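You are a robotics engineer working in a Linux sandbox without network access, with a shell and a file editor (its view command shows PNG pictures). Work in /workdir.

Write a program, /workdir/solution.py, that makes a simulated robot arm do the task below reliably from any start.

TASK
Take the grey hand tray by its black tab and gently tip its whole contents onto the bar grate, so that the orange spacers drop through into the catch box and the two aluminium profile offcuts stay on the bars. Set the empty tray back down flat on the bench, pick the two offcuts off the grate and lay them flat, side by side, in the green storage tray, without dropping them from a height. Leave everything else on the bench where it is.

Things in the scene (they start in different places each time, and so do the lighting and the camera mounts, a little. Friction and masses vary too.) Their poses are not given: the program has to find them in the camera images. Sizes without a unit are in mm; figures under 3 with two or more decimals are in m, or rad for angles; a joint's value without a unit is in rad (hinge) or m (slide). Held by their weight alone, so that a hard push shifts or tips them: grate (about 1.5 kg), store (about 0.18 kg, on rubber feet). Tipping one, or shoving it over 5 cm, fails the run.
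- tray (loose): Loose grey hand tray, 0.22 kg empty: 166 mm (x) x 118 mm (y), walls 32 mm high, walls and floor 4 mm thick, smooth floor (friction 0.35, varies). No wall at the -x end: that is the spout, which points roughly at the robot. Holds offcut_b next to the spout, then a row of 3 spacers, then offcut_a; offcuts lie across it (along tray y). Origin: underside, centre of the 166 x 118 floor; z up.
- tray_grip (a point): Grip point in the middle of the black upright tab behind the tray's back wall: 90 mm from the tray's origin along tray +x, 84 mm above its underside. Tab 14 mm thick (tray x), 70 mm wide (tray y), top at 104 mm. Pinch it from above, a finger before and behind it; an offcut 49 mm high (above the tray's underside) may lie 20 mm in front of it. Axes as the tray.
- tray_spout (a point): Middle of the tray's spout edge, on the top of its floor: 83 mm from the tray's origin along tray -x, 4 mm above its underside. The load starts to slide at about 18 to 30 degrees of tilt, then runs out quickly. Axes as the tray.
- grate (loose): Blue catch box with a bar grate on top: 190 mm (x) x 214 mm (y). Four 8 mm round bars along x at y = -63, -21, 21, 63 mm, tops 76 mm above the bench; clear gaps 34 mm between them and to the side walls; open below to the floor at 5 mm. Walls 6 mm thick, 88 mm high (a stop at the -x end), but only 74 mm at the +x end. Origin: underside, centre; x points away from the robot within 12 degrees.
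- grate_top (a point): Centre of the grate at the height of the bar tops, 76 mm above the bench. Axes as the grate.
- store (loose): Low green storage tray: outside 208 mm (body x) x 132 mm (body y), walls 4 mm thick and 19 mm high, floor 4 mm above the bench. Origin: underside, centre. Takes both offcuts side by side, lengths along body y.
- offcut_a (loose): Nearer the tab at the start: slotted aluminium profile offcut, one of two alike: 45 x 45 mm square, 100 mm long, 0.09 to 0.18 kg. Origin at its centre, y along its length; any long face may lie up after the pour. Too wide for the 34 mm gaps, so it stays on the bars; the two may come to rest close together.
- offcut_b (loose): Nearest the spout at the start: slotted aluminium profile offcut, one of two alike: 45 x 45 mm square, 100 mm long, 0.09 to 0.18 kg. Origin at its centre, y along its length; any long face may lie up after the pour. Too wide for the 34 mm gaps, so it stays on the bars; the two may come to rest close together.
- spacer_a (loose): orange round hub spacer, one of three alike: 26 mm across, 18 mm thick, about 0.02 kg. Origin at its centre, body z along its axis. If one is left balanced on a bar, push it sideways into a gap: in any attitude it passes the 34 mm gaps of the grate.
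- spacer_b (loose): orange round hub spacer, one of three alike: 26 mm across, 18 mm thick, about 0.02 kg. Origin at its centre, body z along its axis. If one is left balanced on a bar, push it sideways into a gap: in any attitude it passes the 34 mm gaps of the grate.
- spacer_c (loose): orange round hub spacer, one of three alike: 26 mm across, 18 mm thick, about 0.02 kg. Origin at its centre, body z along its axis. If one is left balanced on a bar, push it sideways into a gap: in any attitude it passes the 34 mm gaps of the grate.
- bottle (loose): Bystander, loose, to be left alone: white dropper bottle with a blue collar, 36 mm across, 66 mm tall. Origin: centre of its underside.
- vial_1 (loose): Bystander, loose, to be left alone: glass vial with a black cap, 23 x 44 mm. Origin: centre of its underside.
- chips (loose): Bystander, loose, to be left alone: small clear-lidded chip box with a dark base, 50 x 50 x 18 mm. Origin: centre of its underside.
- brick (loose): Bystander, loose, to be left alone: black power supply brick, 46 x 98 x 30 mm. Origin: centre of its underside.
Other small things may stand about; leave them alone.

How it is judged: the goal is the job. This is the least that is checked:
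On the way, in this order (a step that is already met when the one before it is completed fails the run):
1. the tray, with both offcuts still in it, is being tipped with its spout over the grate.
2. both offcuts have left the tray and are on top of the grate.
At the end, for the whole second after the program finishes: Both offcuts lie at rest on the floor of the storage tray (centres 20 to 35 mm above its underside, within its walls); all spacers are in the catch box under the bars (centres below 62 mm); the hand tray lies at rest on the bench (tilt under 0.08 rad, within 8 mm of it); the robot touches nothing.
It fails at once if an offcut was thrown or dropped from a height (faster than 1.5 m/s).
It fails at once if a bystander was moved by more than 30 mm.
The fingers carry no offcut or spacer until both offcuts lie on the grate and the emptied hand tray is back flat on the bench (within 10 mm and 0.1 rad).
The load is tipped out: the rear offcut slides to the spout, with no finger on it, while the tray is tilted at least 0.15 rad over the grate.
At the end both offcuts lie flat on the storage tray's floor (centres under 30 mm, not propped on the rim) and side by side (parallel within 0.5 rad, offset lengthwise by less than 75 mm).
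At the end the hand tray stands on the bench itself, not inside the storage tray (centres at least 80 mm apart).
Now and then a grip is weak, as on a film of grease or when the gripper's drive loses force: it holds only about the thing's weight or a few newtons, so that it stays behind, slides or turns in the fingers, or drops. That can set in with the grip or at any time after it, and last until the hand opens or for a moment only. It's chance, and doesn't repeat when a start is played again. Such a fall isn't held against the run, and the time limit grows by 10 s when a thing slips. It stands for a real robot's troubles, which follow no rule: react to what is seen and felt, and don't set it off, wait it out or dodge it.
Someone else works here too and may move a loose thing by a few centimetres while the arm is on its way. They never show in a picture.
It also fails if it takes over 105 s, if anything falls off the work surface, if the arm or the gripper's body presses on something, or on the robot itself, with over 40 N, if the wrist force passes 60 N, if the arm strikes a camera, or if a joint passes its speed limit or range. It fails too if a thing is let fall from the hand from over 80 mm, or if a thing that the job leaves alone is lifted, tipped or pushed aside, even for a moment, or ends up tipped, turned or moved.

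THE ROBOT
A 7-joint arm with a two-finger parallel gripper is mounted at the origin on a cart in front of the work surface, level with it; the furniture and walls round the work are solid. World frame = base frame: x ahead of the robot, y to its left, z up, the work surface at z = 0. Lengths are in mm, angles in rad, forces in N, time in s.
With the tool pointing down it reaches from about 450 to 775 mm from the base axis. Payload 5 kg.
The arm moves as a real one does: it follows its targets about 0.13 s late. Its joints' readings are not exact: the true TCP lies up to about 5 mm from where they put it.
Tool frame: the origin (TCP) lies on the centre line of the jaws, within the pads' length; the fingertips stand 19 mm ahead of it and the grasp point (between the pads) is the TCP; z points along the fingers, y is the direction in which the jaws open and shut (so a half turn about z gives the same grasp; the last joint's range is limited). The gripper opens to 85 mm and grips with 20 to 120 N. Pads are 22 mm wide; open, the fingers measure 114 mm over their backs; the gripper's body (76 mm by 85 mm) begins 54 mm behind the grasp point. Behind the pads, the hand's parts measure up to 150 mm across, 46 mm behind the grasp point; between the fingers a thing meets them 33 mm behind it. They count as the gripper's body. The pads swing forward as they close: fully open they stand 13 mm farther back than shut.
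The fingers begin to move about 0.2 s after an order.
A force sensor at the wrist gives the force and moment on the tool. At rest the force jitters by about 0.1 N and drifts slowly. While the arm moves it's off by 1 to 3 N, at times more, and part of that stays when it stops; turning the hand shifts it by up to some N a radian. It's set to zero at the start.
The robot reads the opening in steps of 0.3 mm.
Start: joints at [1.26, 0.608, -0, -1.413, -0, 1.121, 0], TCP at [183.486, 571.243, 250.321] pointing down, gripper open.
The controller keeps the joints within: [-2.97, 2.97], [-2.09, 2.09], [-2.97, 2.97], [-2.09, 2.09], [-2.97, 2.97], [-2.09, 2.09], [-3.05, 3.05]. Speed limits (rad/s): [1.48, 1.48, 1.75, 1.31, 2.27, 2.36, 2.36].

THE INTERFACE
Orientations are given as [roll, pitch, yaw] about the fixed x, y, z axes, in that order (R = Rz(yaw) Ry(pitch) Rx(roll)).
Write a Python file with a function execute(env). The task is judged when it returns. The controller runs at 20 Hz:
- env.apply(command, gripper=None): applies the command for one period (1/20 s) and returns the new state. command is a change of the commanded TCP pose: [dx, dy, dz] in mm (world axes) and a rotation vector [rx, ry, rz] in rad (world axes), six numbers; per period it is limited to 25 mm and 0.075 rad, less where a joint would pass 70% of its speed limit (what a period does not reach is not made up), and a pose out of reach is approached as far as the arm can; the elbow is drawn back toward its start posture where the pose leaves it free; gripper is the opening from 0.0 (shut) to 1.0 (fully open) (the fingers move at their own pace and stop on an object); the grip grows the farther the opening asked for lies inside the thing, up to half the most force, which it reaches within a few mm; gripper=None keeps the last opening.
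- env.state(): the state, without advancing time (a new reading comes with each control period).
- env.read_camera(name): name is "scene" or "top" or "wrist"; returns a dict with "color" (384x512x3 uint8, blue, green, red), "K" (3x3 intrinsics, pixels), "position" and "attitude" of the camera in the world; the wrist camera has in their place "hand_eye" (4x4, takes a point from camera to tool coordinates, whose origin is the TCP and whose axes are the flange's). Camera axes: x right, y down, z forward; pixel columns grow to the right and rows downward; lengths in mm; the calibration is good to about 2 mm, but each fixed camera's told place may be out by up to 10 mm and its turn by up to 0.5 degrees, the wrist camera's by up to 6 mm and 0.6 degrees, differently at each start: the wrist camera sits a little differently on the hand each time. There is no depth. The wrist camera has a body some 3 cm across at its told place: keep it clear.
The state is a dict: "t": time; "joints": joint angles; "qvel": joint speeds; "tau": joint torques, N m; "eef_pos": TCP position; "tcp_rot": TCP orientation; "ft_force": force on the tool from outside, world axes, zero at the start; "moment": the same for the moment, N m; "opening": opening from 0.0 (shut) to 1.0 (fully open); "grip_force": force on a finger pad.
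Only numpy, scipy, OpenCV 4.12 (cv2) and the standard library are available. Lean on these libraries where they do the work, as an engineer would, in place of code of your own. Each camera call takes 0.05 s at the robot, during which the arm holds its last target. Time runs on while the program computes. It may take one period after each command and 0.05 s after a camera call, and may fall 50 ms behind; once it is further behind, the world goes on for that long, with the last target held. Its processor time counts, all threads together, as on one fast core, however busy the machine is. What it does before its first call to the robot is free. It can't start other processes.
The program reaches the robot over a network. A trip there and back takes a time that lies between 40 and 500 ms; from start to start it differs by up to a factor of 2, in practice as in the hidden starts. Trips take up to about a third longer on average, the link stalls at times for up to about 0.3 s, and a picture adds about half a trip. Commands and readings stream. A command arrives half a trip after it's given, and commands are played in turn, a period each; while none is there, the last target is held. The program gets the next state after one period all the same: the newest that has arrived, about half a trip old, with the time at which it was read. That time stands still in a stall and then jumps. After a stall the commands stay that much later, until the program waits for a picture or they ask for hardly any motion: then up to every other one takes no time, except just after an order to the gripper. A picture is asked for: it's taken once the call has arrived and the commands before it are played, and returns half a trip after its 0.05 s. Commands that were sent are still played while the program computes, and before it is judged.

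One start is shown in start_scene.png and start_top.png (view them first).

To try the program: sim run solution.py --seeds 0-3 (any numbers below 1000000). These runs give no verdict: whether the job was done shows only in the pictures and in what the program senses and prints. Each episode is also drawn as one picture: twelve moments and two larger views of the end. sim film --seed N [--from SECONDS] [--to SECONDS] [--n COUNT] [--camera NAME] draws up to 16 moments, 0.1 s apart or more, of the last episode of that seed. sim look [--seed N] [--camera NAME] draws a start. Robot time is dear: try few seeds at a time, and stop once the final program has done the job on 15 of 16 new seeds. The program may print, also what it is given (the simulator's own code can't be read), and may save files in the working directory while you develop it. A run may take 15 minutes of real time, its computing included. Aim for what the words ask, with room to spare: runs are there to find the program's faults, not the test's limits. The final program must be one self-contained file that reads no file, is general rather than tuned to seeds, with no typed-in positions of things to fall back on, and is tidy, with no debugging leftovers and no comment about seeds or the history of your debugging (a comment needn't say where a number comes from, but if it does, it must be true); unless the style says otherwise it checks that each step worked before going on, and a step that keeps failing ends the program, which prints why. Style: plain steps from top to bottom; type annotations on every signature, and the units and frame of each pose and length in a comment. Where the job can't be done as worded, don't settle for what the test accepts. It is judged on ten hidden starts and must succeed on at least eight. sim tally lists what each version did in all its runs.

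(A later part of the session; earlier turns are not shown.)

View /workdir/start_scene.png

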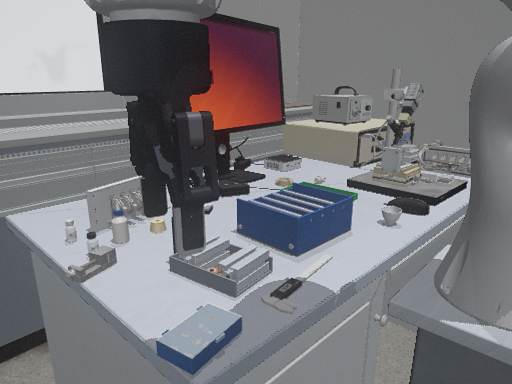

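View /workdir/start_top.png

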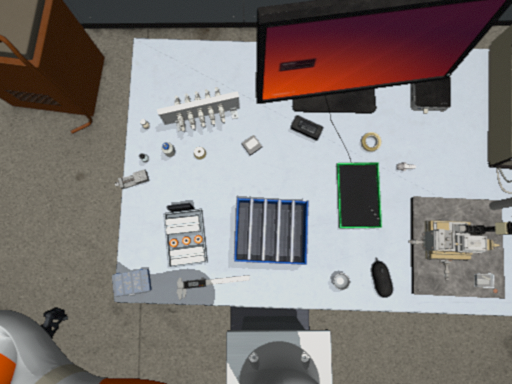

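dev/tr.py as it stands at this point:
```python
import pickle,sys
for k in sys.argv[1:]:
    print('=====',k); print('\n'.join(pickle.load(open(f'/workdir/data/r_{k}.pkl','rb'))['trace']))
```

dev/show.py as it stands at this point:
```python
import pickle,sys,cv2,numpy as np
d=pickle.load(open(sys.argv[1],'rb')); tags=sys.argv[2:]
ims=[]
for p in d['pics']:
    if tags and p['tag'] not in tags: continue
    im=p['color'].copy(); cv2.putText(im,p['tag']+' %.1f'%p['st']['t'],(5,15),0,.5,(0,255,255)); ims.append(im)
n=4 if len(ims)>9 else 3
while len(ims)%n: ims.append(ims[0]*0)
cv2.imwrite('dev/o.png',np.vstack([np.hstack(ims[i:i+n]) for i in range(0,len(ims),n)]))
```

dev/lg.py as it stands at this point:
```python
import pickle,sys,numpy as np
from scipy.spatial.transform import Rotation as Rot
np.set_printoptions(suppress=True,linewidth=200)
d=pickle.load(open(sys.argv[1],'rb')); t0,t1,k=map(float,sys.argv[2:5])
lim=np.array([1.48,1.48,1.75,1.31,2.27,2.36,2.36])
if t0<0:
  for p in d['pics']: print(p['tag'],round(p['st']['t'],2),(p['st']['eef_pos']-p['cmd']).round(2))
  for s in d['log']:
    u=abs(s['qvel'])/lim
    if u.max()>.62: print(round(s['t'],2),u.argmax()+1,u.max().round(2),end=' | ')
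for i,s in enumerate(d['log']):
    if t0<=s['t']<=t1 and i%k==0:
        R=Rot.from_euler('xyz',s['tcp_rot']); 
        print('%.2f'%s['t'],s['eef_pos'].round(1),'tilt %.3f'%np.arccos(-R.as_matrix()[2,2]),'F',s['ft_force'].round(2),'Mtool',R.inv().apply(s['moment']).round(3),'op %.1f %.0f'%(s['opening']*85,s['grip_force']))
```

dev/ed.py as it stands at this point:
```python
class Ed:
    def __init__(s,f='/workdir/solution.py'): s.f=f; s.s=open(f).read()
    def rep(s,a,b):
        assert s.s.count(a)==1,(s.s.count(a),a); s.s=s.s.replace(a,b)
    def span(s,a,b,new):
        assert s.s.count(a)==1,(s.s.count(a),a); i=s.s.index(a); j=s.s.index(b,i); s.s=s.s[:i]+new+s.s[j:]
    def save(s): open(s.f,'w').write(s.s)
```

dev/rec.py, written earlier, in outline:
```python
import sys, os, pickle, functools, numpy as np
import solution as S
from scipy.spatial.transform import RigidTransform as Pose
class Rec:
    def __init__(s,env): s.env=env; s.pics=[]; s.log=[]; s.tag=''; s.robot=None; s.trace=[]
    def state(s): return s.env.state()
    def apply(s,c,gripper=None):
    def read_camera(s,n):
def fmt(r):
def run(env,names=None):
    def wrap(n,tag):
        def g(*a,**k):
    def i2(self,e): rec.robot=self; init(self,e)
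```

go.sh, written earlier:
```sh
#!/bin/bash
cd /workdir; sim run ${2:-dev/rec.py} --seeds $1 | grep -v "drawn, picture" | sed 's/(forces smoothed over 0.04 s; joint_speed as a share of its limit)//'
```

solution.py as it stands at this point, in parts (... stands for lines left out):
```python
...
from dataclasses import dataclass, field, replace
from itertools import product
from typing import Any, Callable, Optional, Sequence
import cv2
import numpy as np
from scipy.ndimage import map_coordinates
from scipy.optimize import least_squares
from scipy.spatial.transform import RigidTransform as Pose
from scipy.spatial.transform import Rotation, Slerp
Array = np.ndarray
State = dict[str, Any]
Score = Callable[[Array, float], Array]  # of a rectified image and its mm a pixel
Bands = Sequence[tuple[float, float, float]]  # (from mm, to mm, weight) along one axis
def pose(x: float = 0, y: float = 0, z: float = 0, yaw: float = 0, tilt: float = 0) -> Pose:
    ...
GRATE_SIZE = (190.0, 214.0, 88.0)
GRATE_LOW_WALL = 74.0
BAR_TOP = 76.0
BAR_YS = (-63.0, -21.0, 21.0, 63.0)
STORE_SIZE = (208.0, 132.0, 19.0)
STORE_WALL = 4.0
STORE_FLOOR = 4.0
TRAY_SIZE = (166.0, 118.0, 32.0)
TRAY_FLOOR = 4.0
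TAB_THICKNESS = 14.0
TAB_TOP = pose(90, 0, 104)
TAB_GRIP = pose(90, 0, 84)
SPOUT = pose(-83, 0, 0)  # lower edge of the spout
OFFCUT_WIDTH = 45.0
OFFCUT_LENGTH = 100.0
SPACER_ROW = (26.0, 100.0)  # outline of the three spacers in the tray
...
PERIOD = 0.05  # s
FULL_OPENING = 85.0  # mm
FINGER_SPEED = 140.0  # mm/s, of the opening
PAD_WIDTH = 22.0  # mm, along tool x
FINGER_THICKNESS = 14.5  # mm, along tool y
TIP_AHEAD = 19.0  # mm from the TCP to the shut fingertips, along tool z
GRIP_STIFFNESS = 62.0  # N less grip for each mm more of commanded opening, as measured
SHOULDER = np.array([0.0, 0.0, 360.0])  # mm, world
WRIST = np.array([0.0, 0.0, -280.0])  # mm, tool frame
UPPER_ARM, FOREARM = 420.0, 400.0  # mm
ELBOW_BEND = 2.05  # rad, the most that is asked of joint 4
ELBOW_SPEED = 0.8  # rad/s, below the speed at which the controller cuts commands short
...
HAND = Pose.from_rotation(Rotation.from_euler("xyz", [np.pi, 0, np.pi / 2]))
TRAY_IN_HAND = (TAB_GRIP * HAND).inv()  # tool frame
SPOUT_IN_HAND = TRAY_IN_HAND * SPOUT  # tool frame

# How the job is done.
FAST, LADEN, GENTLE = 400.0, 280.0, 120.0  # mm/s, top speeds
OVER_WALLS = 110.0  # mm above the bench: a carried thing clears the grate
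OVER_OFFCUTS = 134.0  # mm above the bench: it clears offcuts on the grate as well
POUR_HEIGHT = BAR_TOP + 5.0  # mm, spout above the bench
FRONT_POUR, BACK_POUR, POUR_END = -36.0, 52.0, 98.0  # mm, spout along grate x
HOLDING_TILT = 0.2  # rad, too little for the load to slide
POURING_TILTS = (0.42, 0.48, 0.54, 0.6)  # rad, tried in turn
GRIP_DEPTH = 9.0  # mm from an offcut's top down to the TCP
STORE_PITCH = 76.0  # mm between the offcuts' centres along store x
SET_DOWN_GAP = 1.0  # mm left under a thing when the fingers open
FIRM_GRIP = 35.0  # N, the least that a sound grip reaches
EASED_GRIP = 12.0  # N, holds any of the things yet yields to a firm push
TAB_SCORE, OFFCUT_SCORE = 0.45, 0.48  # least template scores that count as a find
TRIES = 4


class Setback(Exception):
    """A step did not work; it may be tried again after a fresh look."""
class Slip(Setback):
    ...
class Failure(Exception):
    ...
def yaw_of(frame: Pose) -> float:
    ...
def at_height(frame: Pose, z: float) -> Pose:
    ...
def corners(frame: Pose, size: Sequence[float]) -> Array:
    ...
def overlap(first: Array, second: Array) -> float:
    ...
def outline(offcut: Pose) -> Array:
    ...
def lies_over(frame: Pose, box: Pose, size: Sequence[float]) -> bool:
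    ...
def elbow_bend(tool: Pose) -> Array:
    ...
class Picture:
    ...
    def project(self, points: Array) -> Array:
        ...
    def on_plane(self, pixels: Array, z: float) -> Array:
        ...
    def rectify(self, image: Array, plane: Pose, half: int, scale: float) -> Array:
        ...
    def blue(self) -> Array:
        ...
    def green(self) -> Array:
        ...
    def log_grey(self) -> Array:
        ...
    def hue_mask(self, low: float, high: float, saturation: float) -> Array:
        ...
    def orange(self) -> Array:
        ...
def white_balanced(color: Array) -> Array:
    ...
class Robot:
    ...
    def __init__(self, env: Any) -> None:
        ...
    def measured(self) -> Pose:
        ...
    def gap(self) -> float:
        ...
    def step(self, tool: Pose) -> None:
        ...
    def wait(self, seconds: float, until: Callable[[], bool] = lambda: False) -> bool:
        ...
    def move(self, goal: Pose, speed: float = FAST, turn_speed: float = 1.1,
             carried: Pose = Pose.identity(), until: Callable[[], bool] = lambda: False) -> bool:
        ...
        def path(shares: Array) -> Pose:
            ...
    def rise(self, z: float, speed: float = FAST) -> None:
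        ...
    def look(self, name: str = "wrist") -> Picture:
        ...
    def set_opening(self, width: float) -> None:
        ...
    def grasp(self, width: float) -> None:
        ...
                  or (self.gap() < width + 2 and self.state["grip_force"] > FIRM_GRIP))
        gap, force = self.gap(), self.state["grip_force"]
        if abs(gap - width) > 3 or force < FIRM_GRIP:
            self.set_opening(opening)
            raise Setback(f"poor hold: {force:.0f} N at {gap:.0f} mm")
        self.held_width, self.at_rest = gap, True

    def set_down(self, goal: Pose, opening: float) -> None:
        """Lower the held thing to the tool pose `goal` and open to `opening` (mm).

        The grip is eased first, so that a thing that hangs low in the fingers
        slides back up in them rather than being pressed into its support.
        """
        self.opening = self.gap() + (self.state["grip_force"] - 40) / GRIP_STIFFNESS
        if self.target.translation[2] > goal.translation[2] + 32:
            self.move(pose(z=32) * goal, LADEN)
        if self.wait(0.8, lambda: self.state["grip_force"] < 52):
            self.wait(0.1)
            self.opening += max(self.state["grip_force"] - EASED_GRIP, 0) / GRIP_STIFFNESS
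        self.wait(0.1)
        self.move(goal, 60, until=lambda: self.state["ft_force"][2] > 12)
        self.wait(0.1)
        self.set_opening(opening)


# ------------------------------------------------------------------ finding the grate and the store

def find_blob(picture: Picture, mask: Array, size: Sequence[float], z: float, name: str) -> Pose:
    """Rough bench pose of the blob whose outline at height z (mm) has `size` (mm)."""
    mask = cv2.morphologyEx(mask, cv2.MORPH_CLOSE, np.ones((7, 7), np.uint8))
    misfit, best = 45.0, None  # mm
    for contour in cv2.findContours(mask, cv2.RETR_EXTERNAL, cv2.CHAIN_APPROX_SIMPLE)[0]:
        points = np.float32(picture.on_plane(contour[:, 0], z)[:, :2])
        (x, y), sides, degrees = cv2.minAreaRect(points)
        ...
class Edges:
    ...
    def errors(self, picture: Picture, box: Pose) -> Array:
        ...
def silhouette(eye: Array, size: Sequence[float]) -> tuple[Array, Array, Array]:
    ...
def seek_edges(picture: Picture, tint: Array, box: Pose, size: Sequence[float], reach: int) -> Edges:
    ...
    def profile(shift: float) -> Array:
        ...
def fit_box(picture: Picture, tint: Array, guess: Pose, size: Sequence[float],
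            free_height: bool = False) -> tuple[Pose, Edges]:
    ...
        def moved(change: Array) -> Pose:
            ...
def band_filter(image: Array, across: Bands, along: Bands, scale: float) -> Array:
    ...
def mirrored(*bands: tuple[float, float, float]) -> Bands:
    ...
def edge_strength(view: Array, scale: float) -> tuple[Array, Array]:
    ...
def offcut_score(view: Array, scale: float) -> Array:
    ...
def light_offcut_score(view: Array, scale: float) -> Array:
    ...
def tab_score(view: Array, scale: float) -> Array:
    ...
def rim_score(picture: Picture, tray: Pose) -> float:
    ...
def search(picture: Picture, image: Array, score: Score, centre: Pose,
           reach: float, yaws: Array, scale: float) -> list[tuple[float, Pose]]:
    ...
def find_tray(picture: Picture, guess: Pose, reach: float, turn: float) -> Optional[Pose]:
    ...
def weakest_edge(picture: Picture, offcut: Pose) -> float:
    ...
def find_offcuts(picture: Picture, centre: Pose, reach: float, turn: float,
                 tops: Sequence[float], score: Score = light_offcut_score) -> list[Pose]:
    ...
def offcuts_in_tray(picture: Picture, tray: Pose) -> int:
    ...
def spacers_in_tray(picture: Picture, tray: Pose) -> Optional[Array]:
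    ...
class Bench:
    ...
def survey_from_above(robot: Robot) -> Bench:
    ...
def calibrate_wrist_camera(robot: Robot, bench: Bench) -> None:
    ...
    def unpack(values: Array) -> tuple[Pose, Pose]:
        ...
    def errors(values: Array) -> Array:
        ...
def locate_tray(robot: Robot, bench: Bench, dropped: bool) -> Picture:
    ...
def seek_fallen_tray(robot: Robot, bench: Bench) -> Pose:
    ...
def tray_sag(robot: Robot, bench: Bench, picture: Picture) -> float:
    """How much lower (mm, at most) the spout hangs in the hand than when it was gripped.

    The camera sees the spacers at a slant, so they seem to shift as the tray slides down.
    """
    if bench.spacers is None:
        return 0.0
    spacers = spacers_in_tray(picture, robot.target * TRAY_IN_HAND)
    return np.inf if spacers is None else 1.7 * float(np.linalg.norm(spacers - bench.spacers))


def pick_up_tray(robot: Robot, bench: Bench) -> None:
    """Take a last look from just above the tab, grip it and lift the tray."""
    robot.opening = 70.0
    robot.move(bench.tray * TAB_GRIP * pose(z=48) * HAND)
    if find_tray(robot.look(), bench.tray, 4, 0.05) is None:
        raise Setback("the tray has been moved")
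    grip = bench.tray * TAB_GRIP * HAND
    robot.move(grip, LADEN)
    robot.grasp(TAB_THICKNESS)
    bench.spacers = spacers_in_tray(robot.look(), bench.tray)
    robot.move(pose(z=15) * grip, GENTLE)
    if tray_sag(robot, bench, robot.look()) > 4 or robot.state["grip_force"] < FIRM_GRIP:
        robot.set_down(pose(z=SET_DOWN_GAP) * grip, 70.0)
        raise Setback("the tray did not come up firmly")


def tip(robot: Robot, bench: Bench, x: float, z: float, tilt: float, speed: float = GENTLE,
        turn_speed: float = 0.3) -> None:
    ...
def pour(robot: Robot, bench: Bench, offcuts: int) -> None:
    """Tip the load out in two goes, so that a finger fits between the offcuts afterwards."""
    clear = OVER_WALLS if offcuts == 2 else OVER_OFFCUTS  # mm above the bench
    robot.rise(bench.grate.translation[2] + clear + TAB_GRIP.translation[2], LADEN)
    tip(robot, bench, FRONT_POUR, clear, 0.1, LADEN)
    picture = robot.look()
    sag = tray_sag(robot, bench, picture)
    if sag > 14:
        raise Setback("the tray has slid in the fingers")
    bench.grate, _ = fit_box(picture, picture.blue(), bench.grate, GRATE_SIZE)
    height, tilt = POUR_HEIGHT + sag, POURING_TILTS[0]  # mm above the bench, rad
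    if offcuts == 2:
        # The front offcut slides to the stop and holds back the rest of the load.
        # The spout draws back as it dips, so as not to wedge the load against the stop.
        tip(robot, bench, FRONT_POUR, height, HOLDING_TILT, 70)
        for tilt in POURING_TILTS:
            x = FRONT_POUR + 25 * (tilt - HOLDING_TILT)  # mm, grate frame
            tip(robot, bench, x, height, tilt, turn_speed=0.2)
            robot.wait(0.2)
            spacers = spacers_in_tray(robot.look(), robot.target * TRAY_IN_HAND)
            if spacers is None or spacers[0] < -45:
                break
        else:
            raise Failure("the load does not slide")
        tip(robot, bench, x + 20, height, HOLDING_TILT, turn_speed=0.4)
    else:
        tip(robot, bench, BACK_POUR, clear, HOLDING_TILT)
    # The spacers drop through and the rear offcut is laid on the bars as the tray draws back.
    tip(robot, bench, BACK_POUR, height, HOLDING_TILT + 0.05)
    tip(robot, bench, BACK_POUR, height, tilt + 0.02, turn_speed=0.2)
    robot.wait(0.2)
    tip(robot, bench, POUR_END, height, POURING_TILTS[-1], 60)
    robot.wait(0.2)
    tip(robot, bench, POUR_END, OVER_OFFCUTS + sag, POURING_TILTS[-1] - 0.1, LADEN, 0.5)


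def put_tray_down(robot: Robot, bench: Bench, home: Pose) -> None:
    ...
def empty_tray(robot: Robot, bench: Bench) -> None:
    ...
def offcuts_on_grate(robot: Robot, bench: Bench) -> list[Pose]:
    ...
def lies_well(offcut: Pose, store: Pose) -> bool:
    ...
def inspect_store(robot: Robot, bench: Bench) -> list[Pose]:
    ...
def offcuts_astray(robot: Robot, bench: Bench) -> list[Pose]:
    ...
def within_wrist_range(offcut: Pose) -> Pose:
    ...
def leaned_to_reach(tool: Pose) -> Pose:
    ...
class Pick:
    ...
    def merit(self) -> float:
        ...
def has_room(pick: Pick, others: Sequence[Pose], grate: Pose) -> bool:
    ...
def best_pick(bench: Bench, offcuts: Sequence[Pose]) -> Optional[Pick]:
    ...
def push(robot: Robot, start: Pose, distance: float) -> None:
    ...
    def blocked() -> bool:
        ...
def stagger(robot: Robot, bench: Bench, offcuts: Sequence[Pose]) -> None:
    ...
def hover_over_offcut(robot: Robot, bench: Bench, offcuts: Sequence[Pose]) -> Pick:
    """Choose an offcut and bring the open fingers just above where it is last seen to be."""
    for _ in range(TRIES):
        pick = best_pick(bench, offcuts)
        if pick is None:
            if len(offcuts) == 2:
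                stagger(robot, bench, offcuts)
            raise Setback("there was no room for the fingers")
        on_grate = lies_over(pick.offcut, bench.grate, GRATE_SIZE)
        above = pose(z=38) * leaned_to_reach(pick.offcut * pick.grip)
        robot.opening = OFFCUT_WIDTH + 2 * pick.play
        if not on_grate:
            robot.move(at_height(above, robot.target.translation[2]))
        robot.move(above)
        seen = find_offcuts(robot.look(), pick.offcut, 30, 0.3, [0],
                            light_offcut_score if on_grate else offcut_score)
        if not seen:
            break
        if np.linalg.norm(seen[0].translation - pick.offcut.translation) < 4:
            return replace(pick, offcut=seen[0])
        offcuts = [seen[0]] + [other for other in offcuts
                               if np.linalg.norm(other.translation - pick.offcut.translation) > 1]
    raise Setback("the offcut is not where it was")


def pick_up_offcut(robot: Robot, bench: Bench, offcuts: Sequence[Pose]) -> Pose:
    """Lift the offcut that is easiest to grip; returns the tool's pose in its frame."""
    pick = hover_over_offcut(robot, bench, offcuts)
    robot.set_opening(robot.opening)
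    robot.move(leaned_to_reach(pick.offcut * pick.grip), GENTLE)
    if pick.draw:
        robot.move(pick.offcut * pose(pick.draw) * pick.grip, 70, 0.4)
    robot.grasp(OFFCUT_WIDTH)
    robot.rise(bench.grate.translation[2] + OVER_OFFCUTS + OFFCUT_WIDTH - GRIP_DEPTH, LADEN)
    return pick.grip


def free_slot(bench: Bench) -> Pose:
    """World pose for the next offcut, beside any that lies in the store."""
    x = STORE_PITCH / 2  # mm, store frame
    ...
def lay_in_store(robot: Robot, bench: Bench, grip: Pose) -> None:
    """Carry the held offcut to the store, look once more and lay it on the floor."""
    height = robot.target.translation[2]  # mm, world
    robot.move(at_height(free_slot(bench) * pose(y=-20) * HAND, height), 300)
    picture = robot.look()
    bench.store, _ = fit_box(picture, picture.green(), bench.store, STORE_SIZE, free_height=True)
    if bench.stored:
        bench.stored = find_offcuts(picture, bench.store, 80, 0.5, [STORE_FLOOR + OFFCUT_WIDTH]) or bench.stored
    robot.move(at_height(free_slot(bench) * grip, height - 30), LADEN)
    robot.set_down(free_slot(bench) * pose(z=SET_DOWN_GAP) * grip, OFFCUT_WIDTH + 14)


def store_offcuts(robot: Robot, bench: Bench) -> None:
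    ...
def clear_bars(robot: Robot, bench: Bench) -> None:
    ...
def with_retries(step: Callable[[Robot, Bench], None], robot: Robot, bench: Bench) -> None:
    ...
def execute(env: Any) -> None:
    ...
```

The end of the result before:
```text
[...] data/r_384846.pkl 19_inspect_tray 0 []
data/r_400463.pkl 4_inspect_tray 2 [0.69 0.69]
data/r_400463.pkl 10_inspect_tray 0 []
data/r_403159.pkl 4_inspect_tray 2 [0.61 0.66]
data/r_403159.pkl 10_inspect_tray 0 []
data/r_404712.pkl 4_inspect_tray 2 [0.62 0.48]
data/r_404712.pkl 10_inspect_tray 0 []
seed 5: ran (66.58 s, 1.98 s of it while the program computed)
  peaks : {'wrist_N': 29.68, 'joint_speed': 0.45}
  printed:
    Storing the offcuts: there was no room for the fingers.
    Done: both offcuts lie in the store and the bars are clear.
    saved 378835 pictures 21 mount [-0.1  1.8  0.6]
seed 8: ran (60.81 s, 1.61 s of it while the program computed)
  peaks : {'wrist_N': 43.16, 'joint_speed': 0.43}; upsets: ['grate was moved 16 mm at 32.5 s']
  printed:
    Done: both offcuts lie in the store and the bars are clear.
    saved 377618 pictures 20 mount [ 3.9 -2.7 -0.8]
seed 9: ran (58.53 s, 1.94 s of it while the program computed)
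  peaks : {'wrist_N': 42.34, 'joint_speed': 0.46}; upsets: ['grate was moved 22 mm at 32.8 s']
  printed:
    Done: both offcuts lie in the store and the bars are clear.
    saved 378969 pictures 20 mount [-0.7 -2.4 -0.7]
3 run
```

```bash
cd /workdir; for k in 378835 377618 378969; do python3 dev/tr.py $k | grep  "==\|on_grate\|best\|sag\|_store\|fit_box" | tail -n +1| grep -v "^   [0-9]"; python3 - <<E
import pickle,numpy as np
L=pickle.load(open('data/r_$k.pkl','rb'))['log']; on=False
for i,s in enumerate(L):
    f=np.linalg.norm(s['ft_force'])
    if f>9 and not on:
        j=i
        while j<len(L) and np.linalg.norm(L[j]['ft_force'])>9: j+=1
        print('  contact %.2f'%s['t'],s['tag'],'z %.1f..%.1f'%(L[i-1]['eef_pos'][2],s['eef_pos'][2]),'end %.1f'%L[j-1]['eef_pos'][2],'peak %.0f'%max(np.linalg.norm(x['ft_force']) for x in L[i:j]),'grip %.0f'%L[i-1]['grip_force'])
    on=f>9
E
done; python3 dev/show.py data/r_378835.pkl 11_offcuts_on_grate 12_offcuts_on_grate;  cp dev/o.png dev/o2.png; python3 -c "
import cv2,numpy as np,pickle
ims=[]
for k in ('378835','377618','378969'):
    P=pickle.load(open(f'data/r_{k}.pkl','rb'))['pics']
    ims.append(np.hstack([[p for p in P if t in p['tag']][i]['color'] for t,i in (('on_grate',0),('inspect_store',-1),('clear',-1))]))
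cv2.imwrite('dev/o.png',np.vstack(ims))"
```

View /workdir/dev/o.png

```text
===== 378835
  12.9 tray_sag -> 0.49
  16.2 tray_sag -> 0.86
  16.2 fit_box -> [(499.6 48.8 -3.8 -0.08) n=88]
  32.6 fit_box -> [(500.1 48.2 -3.8 -0.09) n=158]
  32.8 offcuts_on_grate -> [(494.2 50.0 117.2 -0.08) (433.5 53.3 117.2 -0.08)]
  32.9 best_pick -> None
  39.0 fit_box -> [(500.1 48.3 -3.8 -0.08) n=157]
  39.2 offcuts_on_grate -> [(490.6 11.2 117.2 -0.08) (433.4 52.6 117.2 -0.08)]
  39.3 best_pick -> pick (490.6 11.2 117.2 -0.08) along -36 play 12 draw 0
  44.9 fit_box -> [(498.4 -240.0 -2.0 -0.11) n=113]
  47.8 lay_in_store -> None
  49.6 fit_box -> [(498.3 -240.1 -2.0 -0.11) n=166]
  50.1 inspect_store -> []
  51.9 fit_box -> [(500.2 48.4 -3.8 -0.08) n=157]
  52.0 offcuts_on_grate -> [(433.6 53.5 117.2 -0.10)]
  52.0 best_pick -> pick (433.6 53.5 117.2 -0.10) along 0 play 12 draw 0
  58.3 fit_box -> [(498.8 -240.3 -1.7 -0.11) n=140]
  61.4 lay_in_store -> None
  63.2 fit_box -> [(498.5 -240.3 -1.7 -0.11) n=166]
  63.4 inspect_store -> []
  65.2 fit_box -> [(500.2 48.4 -3.8 -0.09) n=182]
  contact 28.64 put_tray_down z 80.9..79.8 end 78.1 peak 28 grip 11
  contact 42.44 pick_up_offcut z 108.3..108.3 end 108.4 peak 10 grip 23
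  contact 47.44 lay_in_store z 37.4..36.8 end 35.5 peak 38 grip 17
  contact 55.33 pick_up_offcut z 108.3..108.3 end 108.4 peak 10 grip 21
  contact 61.04 lay_in_store z 37.3..36.7 end 35.9 peak 31 grip 12
===== 377618
  12.8 tray_sag -> 0.32
  15.6 tray_sag -> 0.46
  15.6 fit_box -> [(468.9 57.4 -0.3 0.12) n=68]
  31.6 fit_box -> [(471.2 56.8 -0.3 0.11) n=162]
  31.8 offcuts_on_grate -> [(404.8 49.3 120.7 0.11) (503.4 58.1 120.7 0.10)]
  31.9 best_pick -> pick (503.4 58.1 120.7 0.10) along 0 play 12 draw 0
  38.0 fit_box -> [(571.6 -239.2 2.8 -0.03) n=140]
  41.0 lay_in_store -> None
  42.8 fit_box -> [(571.1 -239.6 2.8 -0.03) n=166]
  43.0 inspect_store -> []
  45.0 fit_box -> [(468.3 72.4 -0.3 0.12) n=121]
  45.2 offcuts_on_grate -> [(404.9 49.4 120.7 0.11)]
  45.2 best_pick -> pick (404.9 49.4 120.7 0.11) along 0 play 12 draw 18
  52.3 fit_box -> [(572.0 -239.8 2.4 -0.03) n=139]
  55.3 lay_in_store -> None
  57.1 fit_box -> [(571.9 -239.6 2.4 -0.03) n=166]
  57.2 inspect_store -> []
  59.4 fit_box -> [(468.4 72.7 -0.3 0.12) n=185]
  contact 27.67 put_tray_down z 84.4..83.3 end 81.6 peak 31 grip 11
  contact 35.06 pick_up_offcut z 111.8..111.8 end 111.9 peak 11 grip 41
  contact 40.56 lay_in_store z 45.2..44.0 end 41.2 peak 43 grip 17
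  contact 49.23 pick_up_offcut z 111.7..111.8 end 111.9 peak 12 grip 20
  contact 54.99 lay_in_store z 41.3..40.6 end 40.3 peak 38 grip 13
===== 378969
  12.6 tray_sag -> 0.53
  15.6 tray_sag -> 4.51
  15.7 fit_box -> [(503.0 21.7 1.1 0.12) n=80]
  31.8 fit_box -> [(504.3 22.1 1.1 0.12) n=161]
  32.1 offcuts_on_grate -> [(533.7 28.7 122.1 0.14) (438.0 14.5 122.1 0.11)]
  32.2 best_pick -> pick (533.7 28.7 122.1 0.14) along 0 play 12 draw 0
  38.0 fit_box -> [(557.6 -207.8 3.2 0.10) n=125]
  40.9 lay_in_store -> None
  42.6 fit_box -> [(557.7 -207.7 3.2 0.10) n=166]
  43.0 inspect_store -> []
  44.6 fit_box -> [(485.1 11.5 1.1 0.12) n=184]
  44.8 offcuts_on_grate -> [(437.3 14.7 122.1 0.11)]
  44.8 best_pick -> pick (437.3 14.7 122.1 0.11) along 0 play 12 draw 0
  50.5 fit_box -> [(558.0 -207.9 3.3 0.10) n=140]
  53.5 lay_in_store -> None
  55.3 fit_box -> [(557.8 -207.9 3.3 0.11) n=166]
  55.5 inspect_store -> []
  57.1 fit_box -> [(485.3 11.3 1.1 0.12) n=184]
  contact 13.88 pour z 195.2..195.4 end 195.4 peak 11 grip 59
  contact 27.67 put_tray_down z 91.4..89.9 end 83.1 peak 34 grip 13
  contact 40.53 lay_in_store z 42.1..41.7 end 41.4 peak 40 grip 15
  contact 47.93 pick_up_offcut z 113.1..113.1 end 113.2 peak 14 grip 17
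  contact 53.13 lay_in_store z 42.2..41.7 end 41.3 peak 42 grip 16
```

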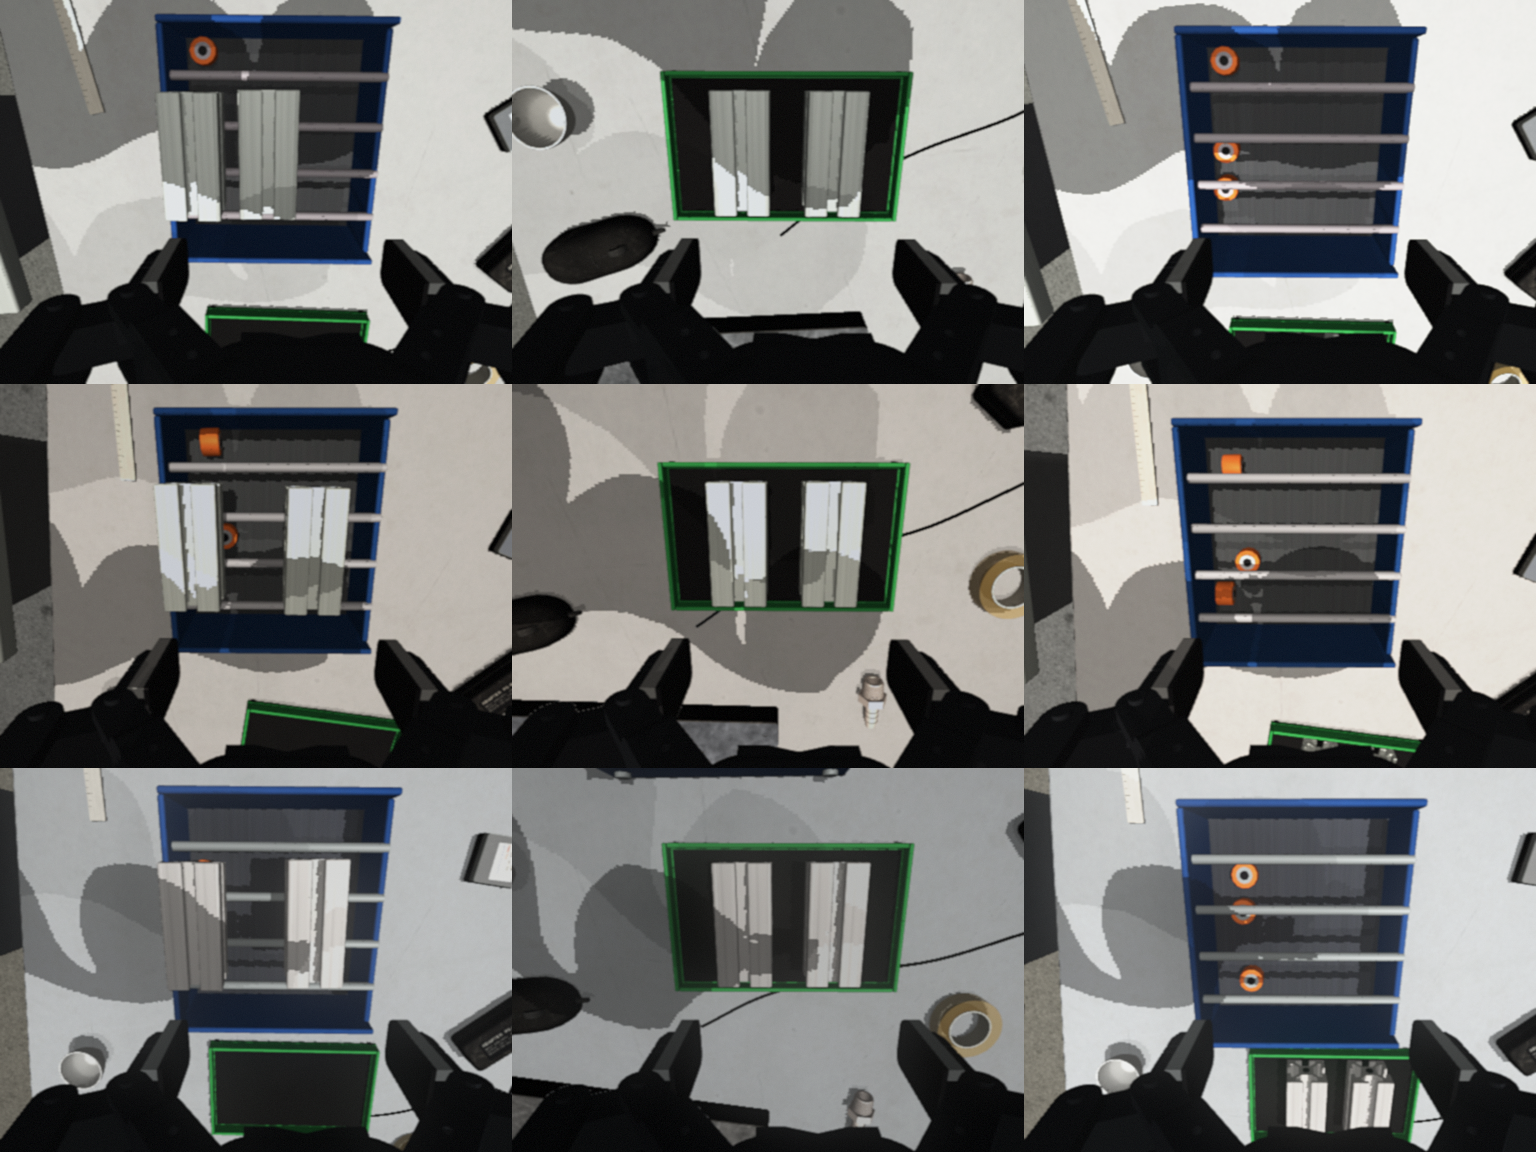

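```bash
cd /workdir; python3 dev/lg.py data/r_378835.pkl 17.5 25 3; echo;  python3 dev/lg.py data/r_377618.pkl 18 24.5 4; python3 dev/lg.py data/r_378969.pkl 13.5 14.3 1; sim film --seed 5 --from 18.3 --to 24.3 --n 16 --camera wrist
```

```text
17.53 [614.   40.  197.8] tilt 0.221 F [ 0.2  -0.21 -5.73] Mtool [ 0.063  0.004 -0.001] op 13.3 59
17.68 [612.   40.2 200.8] tilt 0.241 F [-0.33 -0.29 -6.16] Mtool [ 0.11   0.001 -0.009] op 13.3 59
17.82 [609.7  40.3 204.3] tilt 0.265 F [-0.46 -0.24 -6.05] Mtool [0.129 0.013 0.013] op 13.3 59
17.99 [606.5  40.6 208.8] tilt 0.296 F [ 1.34 -0.41 -4.35] Mtool [ 0.233 -0.005 -0.013] op 13.3 59
18.13 [603.5  40.8 212.6] tilt 0.324 F [-0.08 -0.26 -4.12] Mtool [ 0.298 -0.011 -0.021] op 13.3 59
18.27 [600.6  41.1 216.3] tilt 0.351 F [ 0.13 -0.   -3.43] Mtool [ 0.208 -0.017 -0.008] op 13.3 59
18.44 [597.4  41.3 220. ] tilt 0.379 F [ 0.89 -0.34 -3.79] Mtool [ 0.237 -0.011 -0.02 ] op 13.3 59
18.57 [595.2  41.5 222.3] tilt 0.397 F [ 0.84 -0.15 -3.58] Mtool [ 0.272 -0.016 -0.003] op 13.3 59
18.70 [593.7  41.6 223.9] tilt 0.409 F [ 0.6   0.03 -3.58] Mtool [ 0.295 -0.02   0.003] op 13.3 59
18.88 [592.6  41.7 225.1] tilt 0.418 F [ 0.7  -0.4  -3.61] Mtool [ 0.269  0.    -0.008] op 13.3 59
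19.03 [592.5  41.7 225.2] tilt 0.420 F [ 0.83 -0.28 -3.47] Mtool [ 0.29  -0.015 -0.012] op 13.3 59
19.48 [592.4  41.7 225.2] tilt 0.420 F [ 0.89 -0.4  -3.27] Mtool [ 0.287 -0.034 -0.005] op 13.3 59
19.62 [592.5  41.7 225.2] tilt 0.419 F [ 0.4  -0.11 -3.7 ] Mtool [ 0.345 -0.02  -0.003] op 13.3 59
19.79 [595.2  41.5 223.7] tilt 0.407 F [-0.4   0.21 -3.28] Mtool [ 0.474 -0.023 -0.005] op 13.3 59
19.93 [602.1  40.9 220. ] tilt 0.378 F [-0.41 -0.44 -3.47] Mtool [ 0.444 -0.048 -0.018] op 13.3 59
20.08 [613.9  40.  213.1] tilt 0.327 F [-0.53 -0.79 -3.23] Mtool [ 0.308 -0.013 -0.003] op 13.3 59
20.25 [626.5  39.1 205.2] tilt 0.271 F [ 0.48 -0.17 -3.  ] Mtool [ 0.203 -0.03  -0.022] op 13.3 59
20.39 [635.5  38.4 198.9] tilt 0.229 F [ 1.22 -0.36 -3.01] Mtool [ 0.148 -0.03  -0.019] op 13.3 59
20.51 [639.8  38.  195.9] tilt 0.208 F [ 1.16 -0.14 -3.68] Mtool [ 0.084 -0.012 -0.016] op 13.3 59
20.69 [643.7  37.7 195. ] tilt 0.202 F [-0.66 -0.9  -3.55] Mtool [ 0.176 -0.022 -0.01 ] op 13.3 59
20.84 [652.   37.1 196.1] tilt 0.209 F [ 0.02 -0.28 -2.98] Mtool [ 0.12  -0.037 -0.016] op 13.3 59
20.99 [664.8  36.2 197.8] tilt 0.220 F [-0.15 -0.88 -2.28] Mtool [ 0.231 -0.031 -0.006] op 13.3 60
21.14 [678.9  35.1 199.7] tilt 0.233 F [ 0.56 -0.71 -1.51] Mtool [ 0.247 -0.051 -0.028] op 13.3 60
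21.29 [690.4  34.2 201.2] tilt 0.243 F [ 0.81 -0.21 -2.2 ] Mtool [ 0.25  -0.017 -0.014] op 13.3 60
21.43 [696.3  33.7 201.9] tilt 0.248 F [ 0.71 -0.37 -2.1 ] Mtool [0.258 0.002 0.003] op 13.3 60
21.56 [697.3  33.7 202.3] tilt 0.251 F [ 0.16 -0.01 -2.14] Mtool [ 0.282 -0.014 -0.009] op 13.3 60
21.74 [696.1  33.8 204.1] tilt 0.263 F [ 0.06 -0.34 -2.63] Mtool [ 0.321  0.004 -0.001] op 13.3 60
21.88 [694.   33.9 206.4] tilt 0.279 F [ 0.42 -0.03 -2.56] Mtool [ 0.334 -0.012 -0.005] op 13.3 60
22.02 [691.1  34.1 209.6] tilt 0.302 F [ 0.17 -0.68 -2.11] Mtool [ 0.381 -0.017 -0.   ] op 13.3 60
22.18 [687.   34.4 213.9] tilt 0.333 F [ 0.48 -0.16 -2.05] Mtool [ 0.43  -0.02  -0.012] op 13.3 60
22.34 [682.7  34.8 218. ] tilt 0.364 F [-0.6  -0.25 -2.12] Mtool [ 0.483 -0.021 -0.022] op 13.3 60
22.48 [679.   35.1 221.4] tilt 0.390 F [-0.66 -0.2  -2.1 ] Mtool [ 0.568 -0.02  -0.006] op 13.3 60
22.64 [675.5  35.3 224.5] tilt 0.414 F [-0.34 -0.09 -2.  ] Mtool [0.57  0.019 0.008] op 13.3 60
22.79 [673.1  35.5 226.5] tilt 0.430 F [-0.35  0.08 -1.98] Mtool [ 0.623 -0.004 -0.003] op 13.3 60
22.94 [671.9  35.6 227.5] tilt 0.438 F [-0.56 -0.46 -2.91] Mtool [ 0.625 -0.023 -0.008] op 13.3 60
23.08 [671.7  35.6 227.6] tilt 0.439 F [-0.04 -0.4  -2.6 ] Mtool [ 0.611 -0.013 -0.005] op 13.3 60
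23.24 [672.1  35.6 228. ] tilt 0.443 F [-0.44 -0.32 -2.43] Mtool [ 0.625 -0.017 -0.019] op 13.3 60
23.39 [674.5  35.4 230. ] tilt 0.460 F [-0.17 -0.41 -1.7 ] Mtool [ 0.685 -0.031 -0.017] op 13.3 60
23.54 [678.9  35.  233.8] tilt 0.493 F [-0.93  0.07 -3.37] Mtool [ 0.714 -0.011  0.001] op 13.3 60
23.68 [683.4  34.7 237.7] tilt 0.528 F [-1.18 -0.36 -2.77] Mtool [ 0.779 -0.031 -0.001] op 13.3 60
23.82 [688.1  34.3 241.5] tilt 0.566 F [-0.29 -0.45 -3.08] Mtool [ 0.802 -0.045 -0.008] op 13.3 60
23.99 [691.3  34.1 244.2] tilt 0.592 F [-0.32 -0.23 -2.69] Mtool [0.854 0.009 0.016] op 13.3 60
24.13 [692.1  34.1 244.8] tilt 0.599 F [-0.99 -0.7  -2.56] Mtool [ 0.901 -0.028  0.01 ] op 13.3 60
24.27 [692.3  34.1 245.2] tilt 0.598 F [-1.26 -0.6  -3.29] Mtool [ 0.929 -0.034 -0.02 ] op 13.3 60
24.44 [695.4  33.8 253.2] tilt 0.579 F [-0.67  0.38 -4.73] Mtool [0.917 0.005 0.014] op 13.3 60
24.59 [701.7  33.3 269.1] tilt 0.543 F [-0.41 -0.6  -2.32] Mtool [ 0.774 -0.026  0.005] op 13.3 60
24.74 [706.9  32.9 282.9] tilt 0.512 F [ 0.91 -0.36 -1.79] Mtool [ 0.636 -0.007 -0.006] op 13.3 60
24.90 [707.5  34.2 286.9] tilt 0.499 F [ 0.3  -1.35 -1.82] Mtool [ 0.663 -0.064 -0.006] op 13.3 60

18.02 [564.8  68.6 224.7] tilt 0.391 F [ 1.09  0.6  -3.97] Mtool [ 0.258  0.006 -0.017] op 13.3 59
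18.23 [562.4  68.4 227.2] tilt 0.411 F [ 1.28 -0.05 -4.27] Mtool [ 0.315  0.007 -0.025] op 13.3 59
18.41 [561.5  68.3 228.2] tilt 0.419 F [ 1.64  0.44 -4.49] Mtool [ 0.264  0.019 -0.018] op 13.3 59
18.93 [561.4  68.2 228.3] tilt 0.420 F [ 1.59  0.38 -4.4 ] Mtool [ 0.29  -0.004 -0.019] op 13.3 59
19.12 [562.1  68.3 227.8] tilt 0.416 F [-0.3  -0.05 -3.88] Mtool [ 0.488  0.009 -0.02 ] op 13.3 59
19.32 [570.4  69.3 223.3] tilt 0.381 F [ 0.53 -0.04 -4.22] Mtool [ 0.426  0.012 -0.   ] op 13.3 59
19.50 [583.6  70.9 215.7] tilt 0.324 F [ 0.62  0.51 -4.47] Mtool [0.284 0.006 0.005] op 13.3 59
19.73 [600.5  72.8 204.7] tilt 0.247 F [ 0.93  0.95 -3.3 ] Mtool [ 0.17   0.007 -0.009] op 13.3 59
19.93 [608.9  73.8 198.6] tilt 0.207 F [ 1.21  0.39 -3.54] Mtool [ 0.076 -0.015 -0.001] op 13.3 60
20.11 [612.5  74.3 198. ] tilt 0.202 F [-0.12 -0.04 -3.16] Mtool [ 0.16  -0.003  0.006] op 13.3 60
20.32 [625.3  75.8 199.7] tilt 0.213 F [-0.27 -0.3  -3.25] Mtool [ 0.159  0.005 -0.007] op 13.3 60
20.52 [644.5  78.  202.3] tilt 0.230 F [-0.1   0.3  -4.25] Mtool [ 0.145  0.016 -0.002] op 13.3 60
20.52 [644.5  78.  202.3] tilt 0.230 F [-0.1   0.3  -4.25] Mtool [ 0.145  0.016 -0.002] op 13.3 60
20.91 [662.8  80.2 204.7] tilt 0.247 F [ 0.12  0.13 -3.25] Mtool [0.231 0.004 0.002] op 13.3 60
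21.12 [665.9  80.5 205.3] tilt 0.251 F [ 0.11 -0.07 -3.61] Mtool [ 0.18  -0.     0.001] op 13.3 60
21.32 [664.7  80.4 207. ] tilt 0.262 F [ 0.53  0.25 -3.48] Mtool [ 0.214  0.015 -0.003] op 13.3 60
21.51 [661.8  80.1 210.3] tilt 0.285 F [ 0.45 -0.32 -4.22] Mtool [ 0.251  0.021 -0.006] op 13.3 60
21.73 [656.9  79.5 215.6] tilt 0.323 F [ 0.11  0.44 -3.65] Mtool [ 0.289  0.001 -0.011] op 13.3 60
21.92 [651.8  78.9 220.7] tilt 0.361 F [-0.07 -0.29 -2.65] Mtool [ 0.409 -0.     0.003] op 13.3 60
22.12 [646.4  78.2 225.5] tilt 0.398 F [-0.17 -0.38 -2.68] Mtool [0.48  0.002 0.01 ] op 13.3 60
22.32 [642.7  77.8 228.8] tilt 0.424 F [ 0.2   0.03 -3.11] Mtool [ 0.514  0.006 -0.003] op 13.3 60
22.52 [640.6  77.6 230.5] tilt 0.438 F [ 0.45  0.53 -3.  ] Mtool [ 0.554  0.006 -0.01 ] op 13.3 60
22.73 [640.7  77.6 231. ] tilt 0.442 F [ 0.33 -0.07 -2.84] Mtool [ 0.581  0.017 -0.007] op 13.3 60
22.93 [644.2  78.  233.9] tilt 0.468 F [ 0.13  0.31 -3.03] Mtool [0.619 0.016 0.01 ] op 13.3 60
23.12 [650.3  78.7 239.3] tilt 0.515 F [ 0.32  0.3  -2.3 ] Mtool [0.714 0.006 0.003] op 13.3 60
23.32 [656.7  79.5 244.6] tilt 0.566 F [-0.01 -0.27 -2.84] Mtool [ 0.783  0.009 -0.002] op 13.3 60
23.52 [660.3  79.9 247.6] tilt 0.595 F [ 0.51 -0.34 -2.86] Mtool [0.828 0.013 0.007] op 13.3 60
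23.72 [661.2  79.9 249.2] tilt 0.596 F [-0.54  0.08 -3.39] Mtool [0.906 0.014 0.007] op 13.3 60
23.93 [667.3  80.7 264.6] tilt 0.560 F [ 0.14 -0.39 -3.34] Mtool [ 0.809  0.006 -0.005] op 13.3 60
24.12 [675.   81.6 284.9] tilt 0.514 F [ 0.99 -0.46 -0.67] Mtool [0.64  0.001 0.013] op 13.3 60
24.32 [675.5  84.  289.8] tilt 0.496 F [ 0.95 -0.99 -1.83] Mtool [ 0.662 -0.074 -0.025] op 13.3 60
13.52 [512.8 308.4 185. ] tilt 0.000 F [ 0.36  0.12 -4.23] Mtool [-0.441 -0.002  0.003] op 13.3 59
13.57 [512.8 308.4 190.1] tilt 0.000 F [-0.35  0.44 -4.87] Mtool [-0.426  0.011  0.024] op 13.3 59
13.62 [512.8 308.3 192.6] tilt 0.000 F [-0.11  0.6  -4.71] Mtool [-0.44   0.038  0.017] op 13.3 59
13.62 [512.8 308.3 192.6] tilt 0.000 F [-0.11  0.6  -4.71] Mtool [-0.44   0.038  0.017] op 13.3 59
13.72 [513.4 306.5 194.5] tilt 0.001 F [-0.37  0.61 -6.03] Mtool [-0.41   0.103  0.007] op 13.3 59
13.78 [514.6 303.9 195. ] tilt 0.002 F [-0.19  0.74 -4.9 ] Mtool [-0.309  0.093  0.043] op 13.3 59
13.82 [515.4 301.8 195.2] tilt 0.002 F [ 0.21 -0.8  -5.36] Mtool [-0.419 -0.058  0.001] op 13.3 59
13.88 [516.6 299.1 195.4] tilt 0.003 F [  0.53   2.04 -11.14] Mtool [-1.508  0.075 -0.002] op 13.0 62
13.92 [517.7 296.8 195.6] tilt 0.004 F [-1.93  0.69 -4.16] Mtool [0.101 0.14  0.017] op 13.0 63
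13.97 [520.1 291.2 195.9] tilt 0.006 F [ 0.16  1.53 -5.79] Mtool [-0.395  0.102  0.011] op 13.0 62
14.02 [522.4 286.1 196.2] tilt 0.008 F [-1.16  1.27 -5.45] Mtool [-0.424  0.119  0.03 ] op 13.0 62
14.07 [526.1 277.8 196.8] tilt 0.011 F [-0.89  1.65 -5.47] Mtool [-0.405  0.088  0.029] op 13.0 62
14.13 [530.4 268.2 197.4] tilt 0.015 F [-0.66  1.36 -5.45] Mtool [-0.385  0.105  0.026] op 13.0 62
14.18 [533.8 260.7 197.9] tilt 0.017 F [-0.98  0.92 -5.81] Mtool [-0.388  0.1    0.018] op 13.0 62
14.23 [538.8 249.2 198.6] tilt 0.022 F [-1.09  0.31 -5.7 ] Mtool [-0.379  0.067 -0.001] op 13.0 62
14.28 [543.5 238.7 199.3] tilt 0.026 F [-0.57  0.94 -6.42] Mtool [-0.364  0.055  0.023] op 13.0 62
picture: /workdir/pics/part_2_5.png
```

```bash
cd /workdir/dev; python3 - <<'E'
from ed import Ed
e=Ed()
e.rep("-36.0, 52.0, 98.0","-41.0, 50.0, 98.0")
e.rep("HOLDING_TILT = 0.2  # rad, too little for the load to slide","HOLDING_TILT = 0.13  # rad, too little for the load to slide")
e.rep("EASED_GRIP = 12.0","EASED_GRIP = 8.0")
e.rep("else 1.7 * float","else 2.3 * float")
e.rep("robot.look()) > 4 or","robot.look()) > 5 or")
e.rep("if sag > 14:","if sag > 16:")
e.rep("x = FRONT_POUR + 25 * (tilt - HOLDING_TILT)","x = FRONT_POUR + 18 * (tilt - HOLDING_TILT)")
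e.rep("tip(robot, bench, x, height, tilt, turn_speed=0.2)","tip(robot, bench, x, height, tilt, turn_speed=0.24)")
e.rep("tip(robot, bench, x + 20, height, HOLDING_TILT, turn_speed=0.4)","tip(robot, bench, x, height, HOLDING_TILT, turn_speed=0.5)")
e.rep("tip(robot, bench, BACK_POUR, height, HOLDING_TILT + 0.05)","tip(robot, bench, BACK_POUR, height, HOLDING_TILT)")
e.rep("tilt + 0.02, turn_speed=0.2)","tilt + 0.02, turn_speed=0.24)")
e.span('    def set_down','\n\n# ------------------------------------------------------------------ finding the grate','''    def ease_grip(self, force: float) -> None:
        """Open the fingers by the hair's breadth that lowers the grip to about `force` (N)."""
        before = self.state["grip_force"]
        if before > force + 3:
            self.opening = max(self.opening, self.gap() - 0.4) + (before - force) / GRIP_STIFFNESS
            self.wait(0.8, lambda: self.state["grip_force"] < before - 2)
            self.wait(0.1)

    def set_down(self, goal: Pose, opening: float) -> None:
        """Lower the held thing to the tool pose `goal` and open to `opening` (mm).

        The grip is eased first, so that a thing that hangs low in the fingers
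        slides back up in them rather than being pressed into its support.
        """
        self.move(at_height(goal, min(goal.translation[2] + 30, self.target.translation[2])), LADEN)
        for force in (25.0, EASED_GRIP, EASED_GRIP):
            self.ease_grip(force)
        self.move(goal, 60, until=lambda: self.state["ft_force"][2] > 8)
        self.wait(0.1)
        self.set_opening(opening)
''')
e.rep('''    robot.grasp(OFFCUT_WIDTH)
    robot.rise(bench.grate.translation[2] + OVER_OFFCUTS + OFFCUT_WIDTH - GRIP_DEPTH, LADEN)
''','''    robot.grasp(OFFCUT_WIDTH)
    ends = [corners(end, (OFFCUT_WIDTH + 20, OFFCUT_LENGTH + 20)) for end in
            (robot.target * pick.grip.inv(), free_slot(bench))]
    way = cv2.convexHull(np.float32(np.vstack(ends)[:, :2]))[:, 0]  # mm, world
    in_the_way = sum(overlap(way, outline(offcut)) > 0 for offcut in offcuts) > 1
    clear = OVER_OFFCUTS if in_the_way else OVER_WALLS  # mm above the bench
    robot.rise(bench.grate.translation[2] + clear + OFFCUT_WIDTH - GRIP_DEPTH, LADEN)
''')
e.rep("robot.move(at_height(free_slot(bench) * grip, height - 30), LADEN)","robot.move(at_height(free_slot(bench) * grip, height - 20), LADEN)")
e.rep('''pick.offcut, 30, 0.3, [0],
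                            light_offcut_score if on_grate else offcut_score)''','''pick.offcut, 30, 0.3,
                            *(([0], light_offcut_score) if on_grate else ([-6, 0, 6], offcut_score)))''')
e.save()
E
cat > sc.py <<'E'
"""Recovery drills: the harness itself lets go of things low down in awkward places."""
import sys; sys.path.insert(0,'/workdir/dev')
import rec, numpy as np
S=rec.S
def drill(places):
    lay=S.lay_in_store; todo=list(places)
    def lay_in_store(robot,bench,grip):
        if not todo: return lay(robot,bench,grip)
        p=todo.pop(0)
        if p is None: return lay(robot,bench,grip)
        robot.rise(175)
        robot.move(S.at_height(bench.store*S.pose(0,-20)*S.HAND,175)); pic=robot.look()
        store,_=S.fit_box(pic,pic.green(),bench.store,S.STORE_SIZE,True)
        goal=store*p*grip
        robot.move(S.at_height(goal,175),300); robot.move(goal,150); robot.wait(.2); robot.set_opening(70); robot.wait(.3); robot.rise(150)
        raise S.Slip('drill')
    S.lay_in_store=lay_in_store
E
cat > sc1.py <<'E'
import sys; sys.path.insert(0,'/workdir/dev')
from sc import *
def execute(env):
    drill([S.pose(-20,35,70,.3),None,S.pose(60,130,52,.5)]); rec.run(env)
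E
cat > sc2.py <<'E'
import sys; sys.path.insert(0,'/workdir/dev')
from sc import *
def execute(env):
    drill([S.pose(10,0,56,1.0),None,S.pose(-92,5,70,.1)]); rec.run(env)
E
cd ..; dev/go.sh 3 dev/sc1.py; dev/go.sh 5 dev/sc2.py
```

```text
seed 3: stopped at 57.48 s: the force at the wrist passed 60 N (57.48 s, 1.61 s of it while the program computed)
  peaks : {'wrist_N': 62.98, 'joint_speed': 0.46}; upsets: ['grate was moved 25 mm at 2.3 s']
  printed:
    Storing the offcuts: drill.
    Storing the offcuts: the offcut is not where it was.
    saved 404712 pictures 19 mount [ 1.2 -1.7 -0.5]
1 run
seed 5: ran (90.43 s, 2.53 s of it while the program computed)
  peaks : {'wrist_N': 9.77, 'joint_speed': 0.52}
  printed:
    Emptying the tray: the tray did not come up firmly.
    Storing the offcuts: drill.
    Storing the offcuts: drill.
    Done: both offcuts lie in the store and the bars are clear.
    saved 378835 pictures 27 mount [-0.   1.8  0.6]
1 run
```

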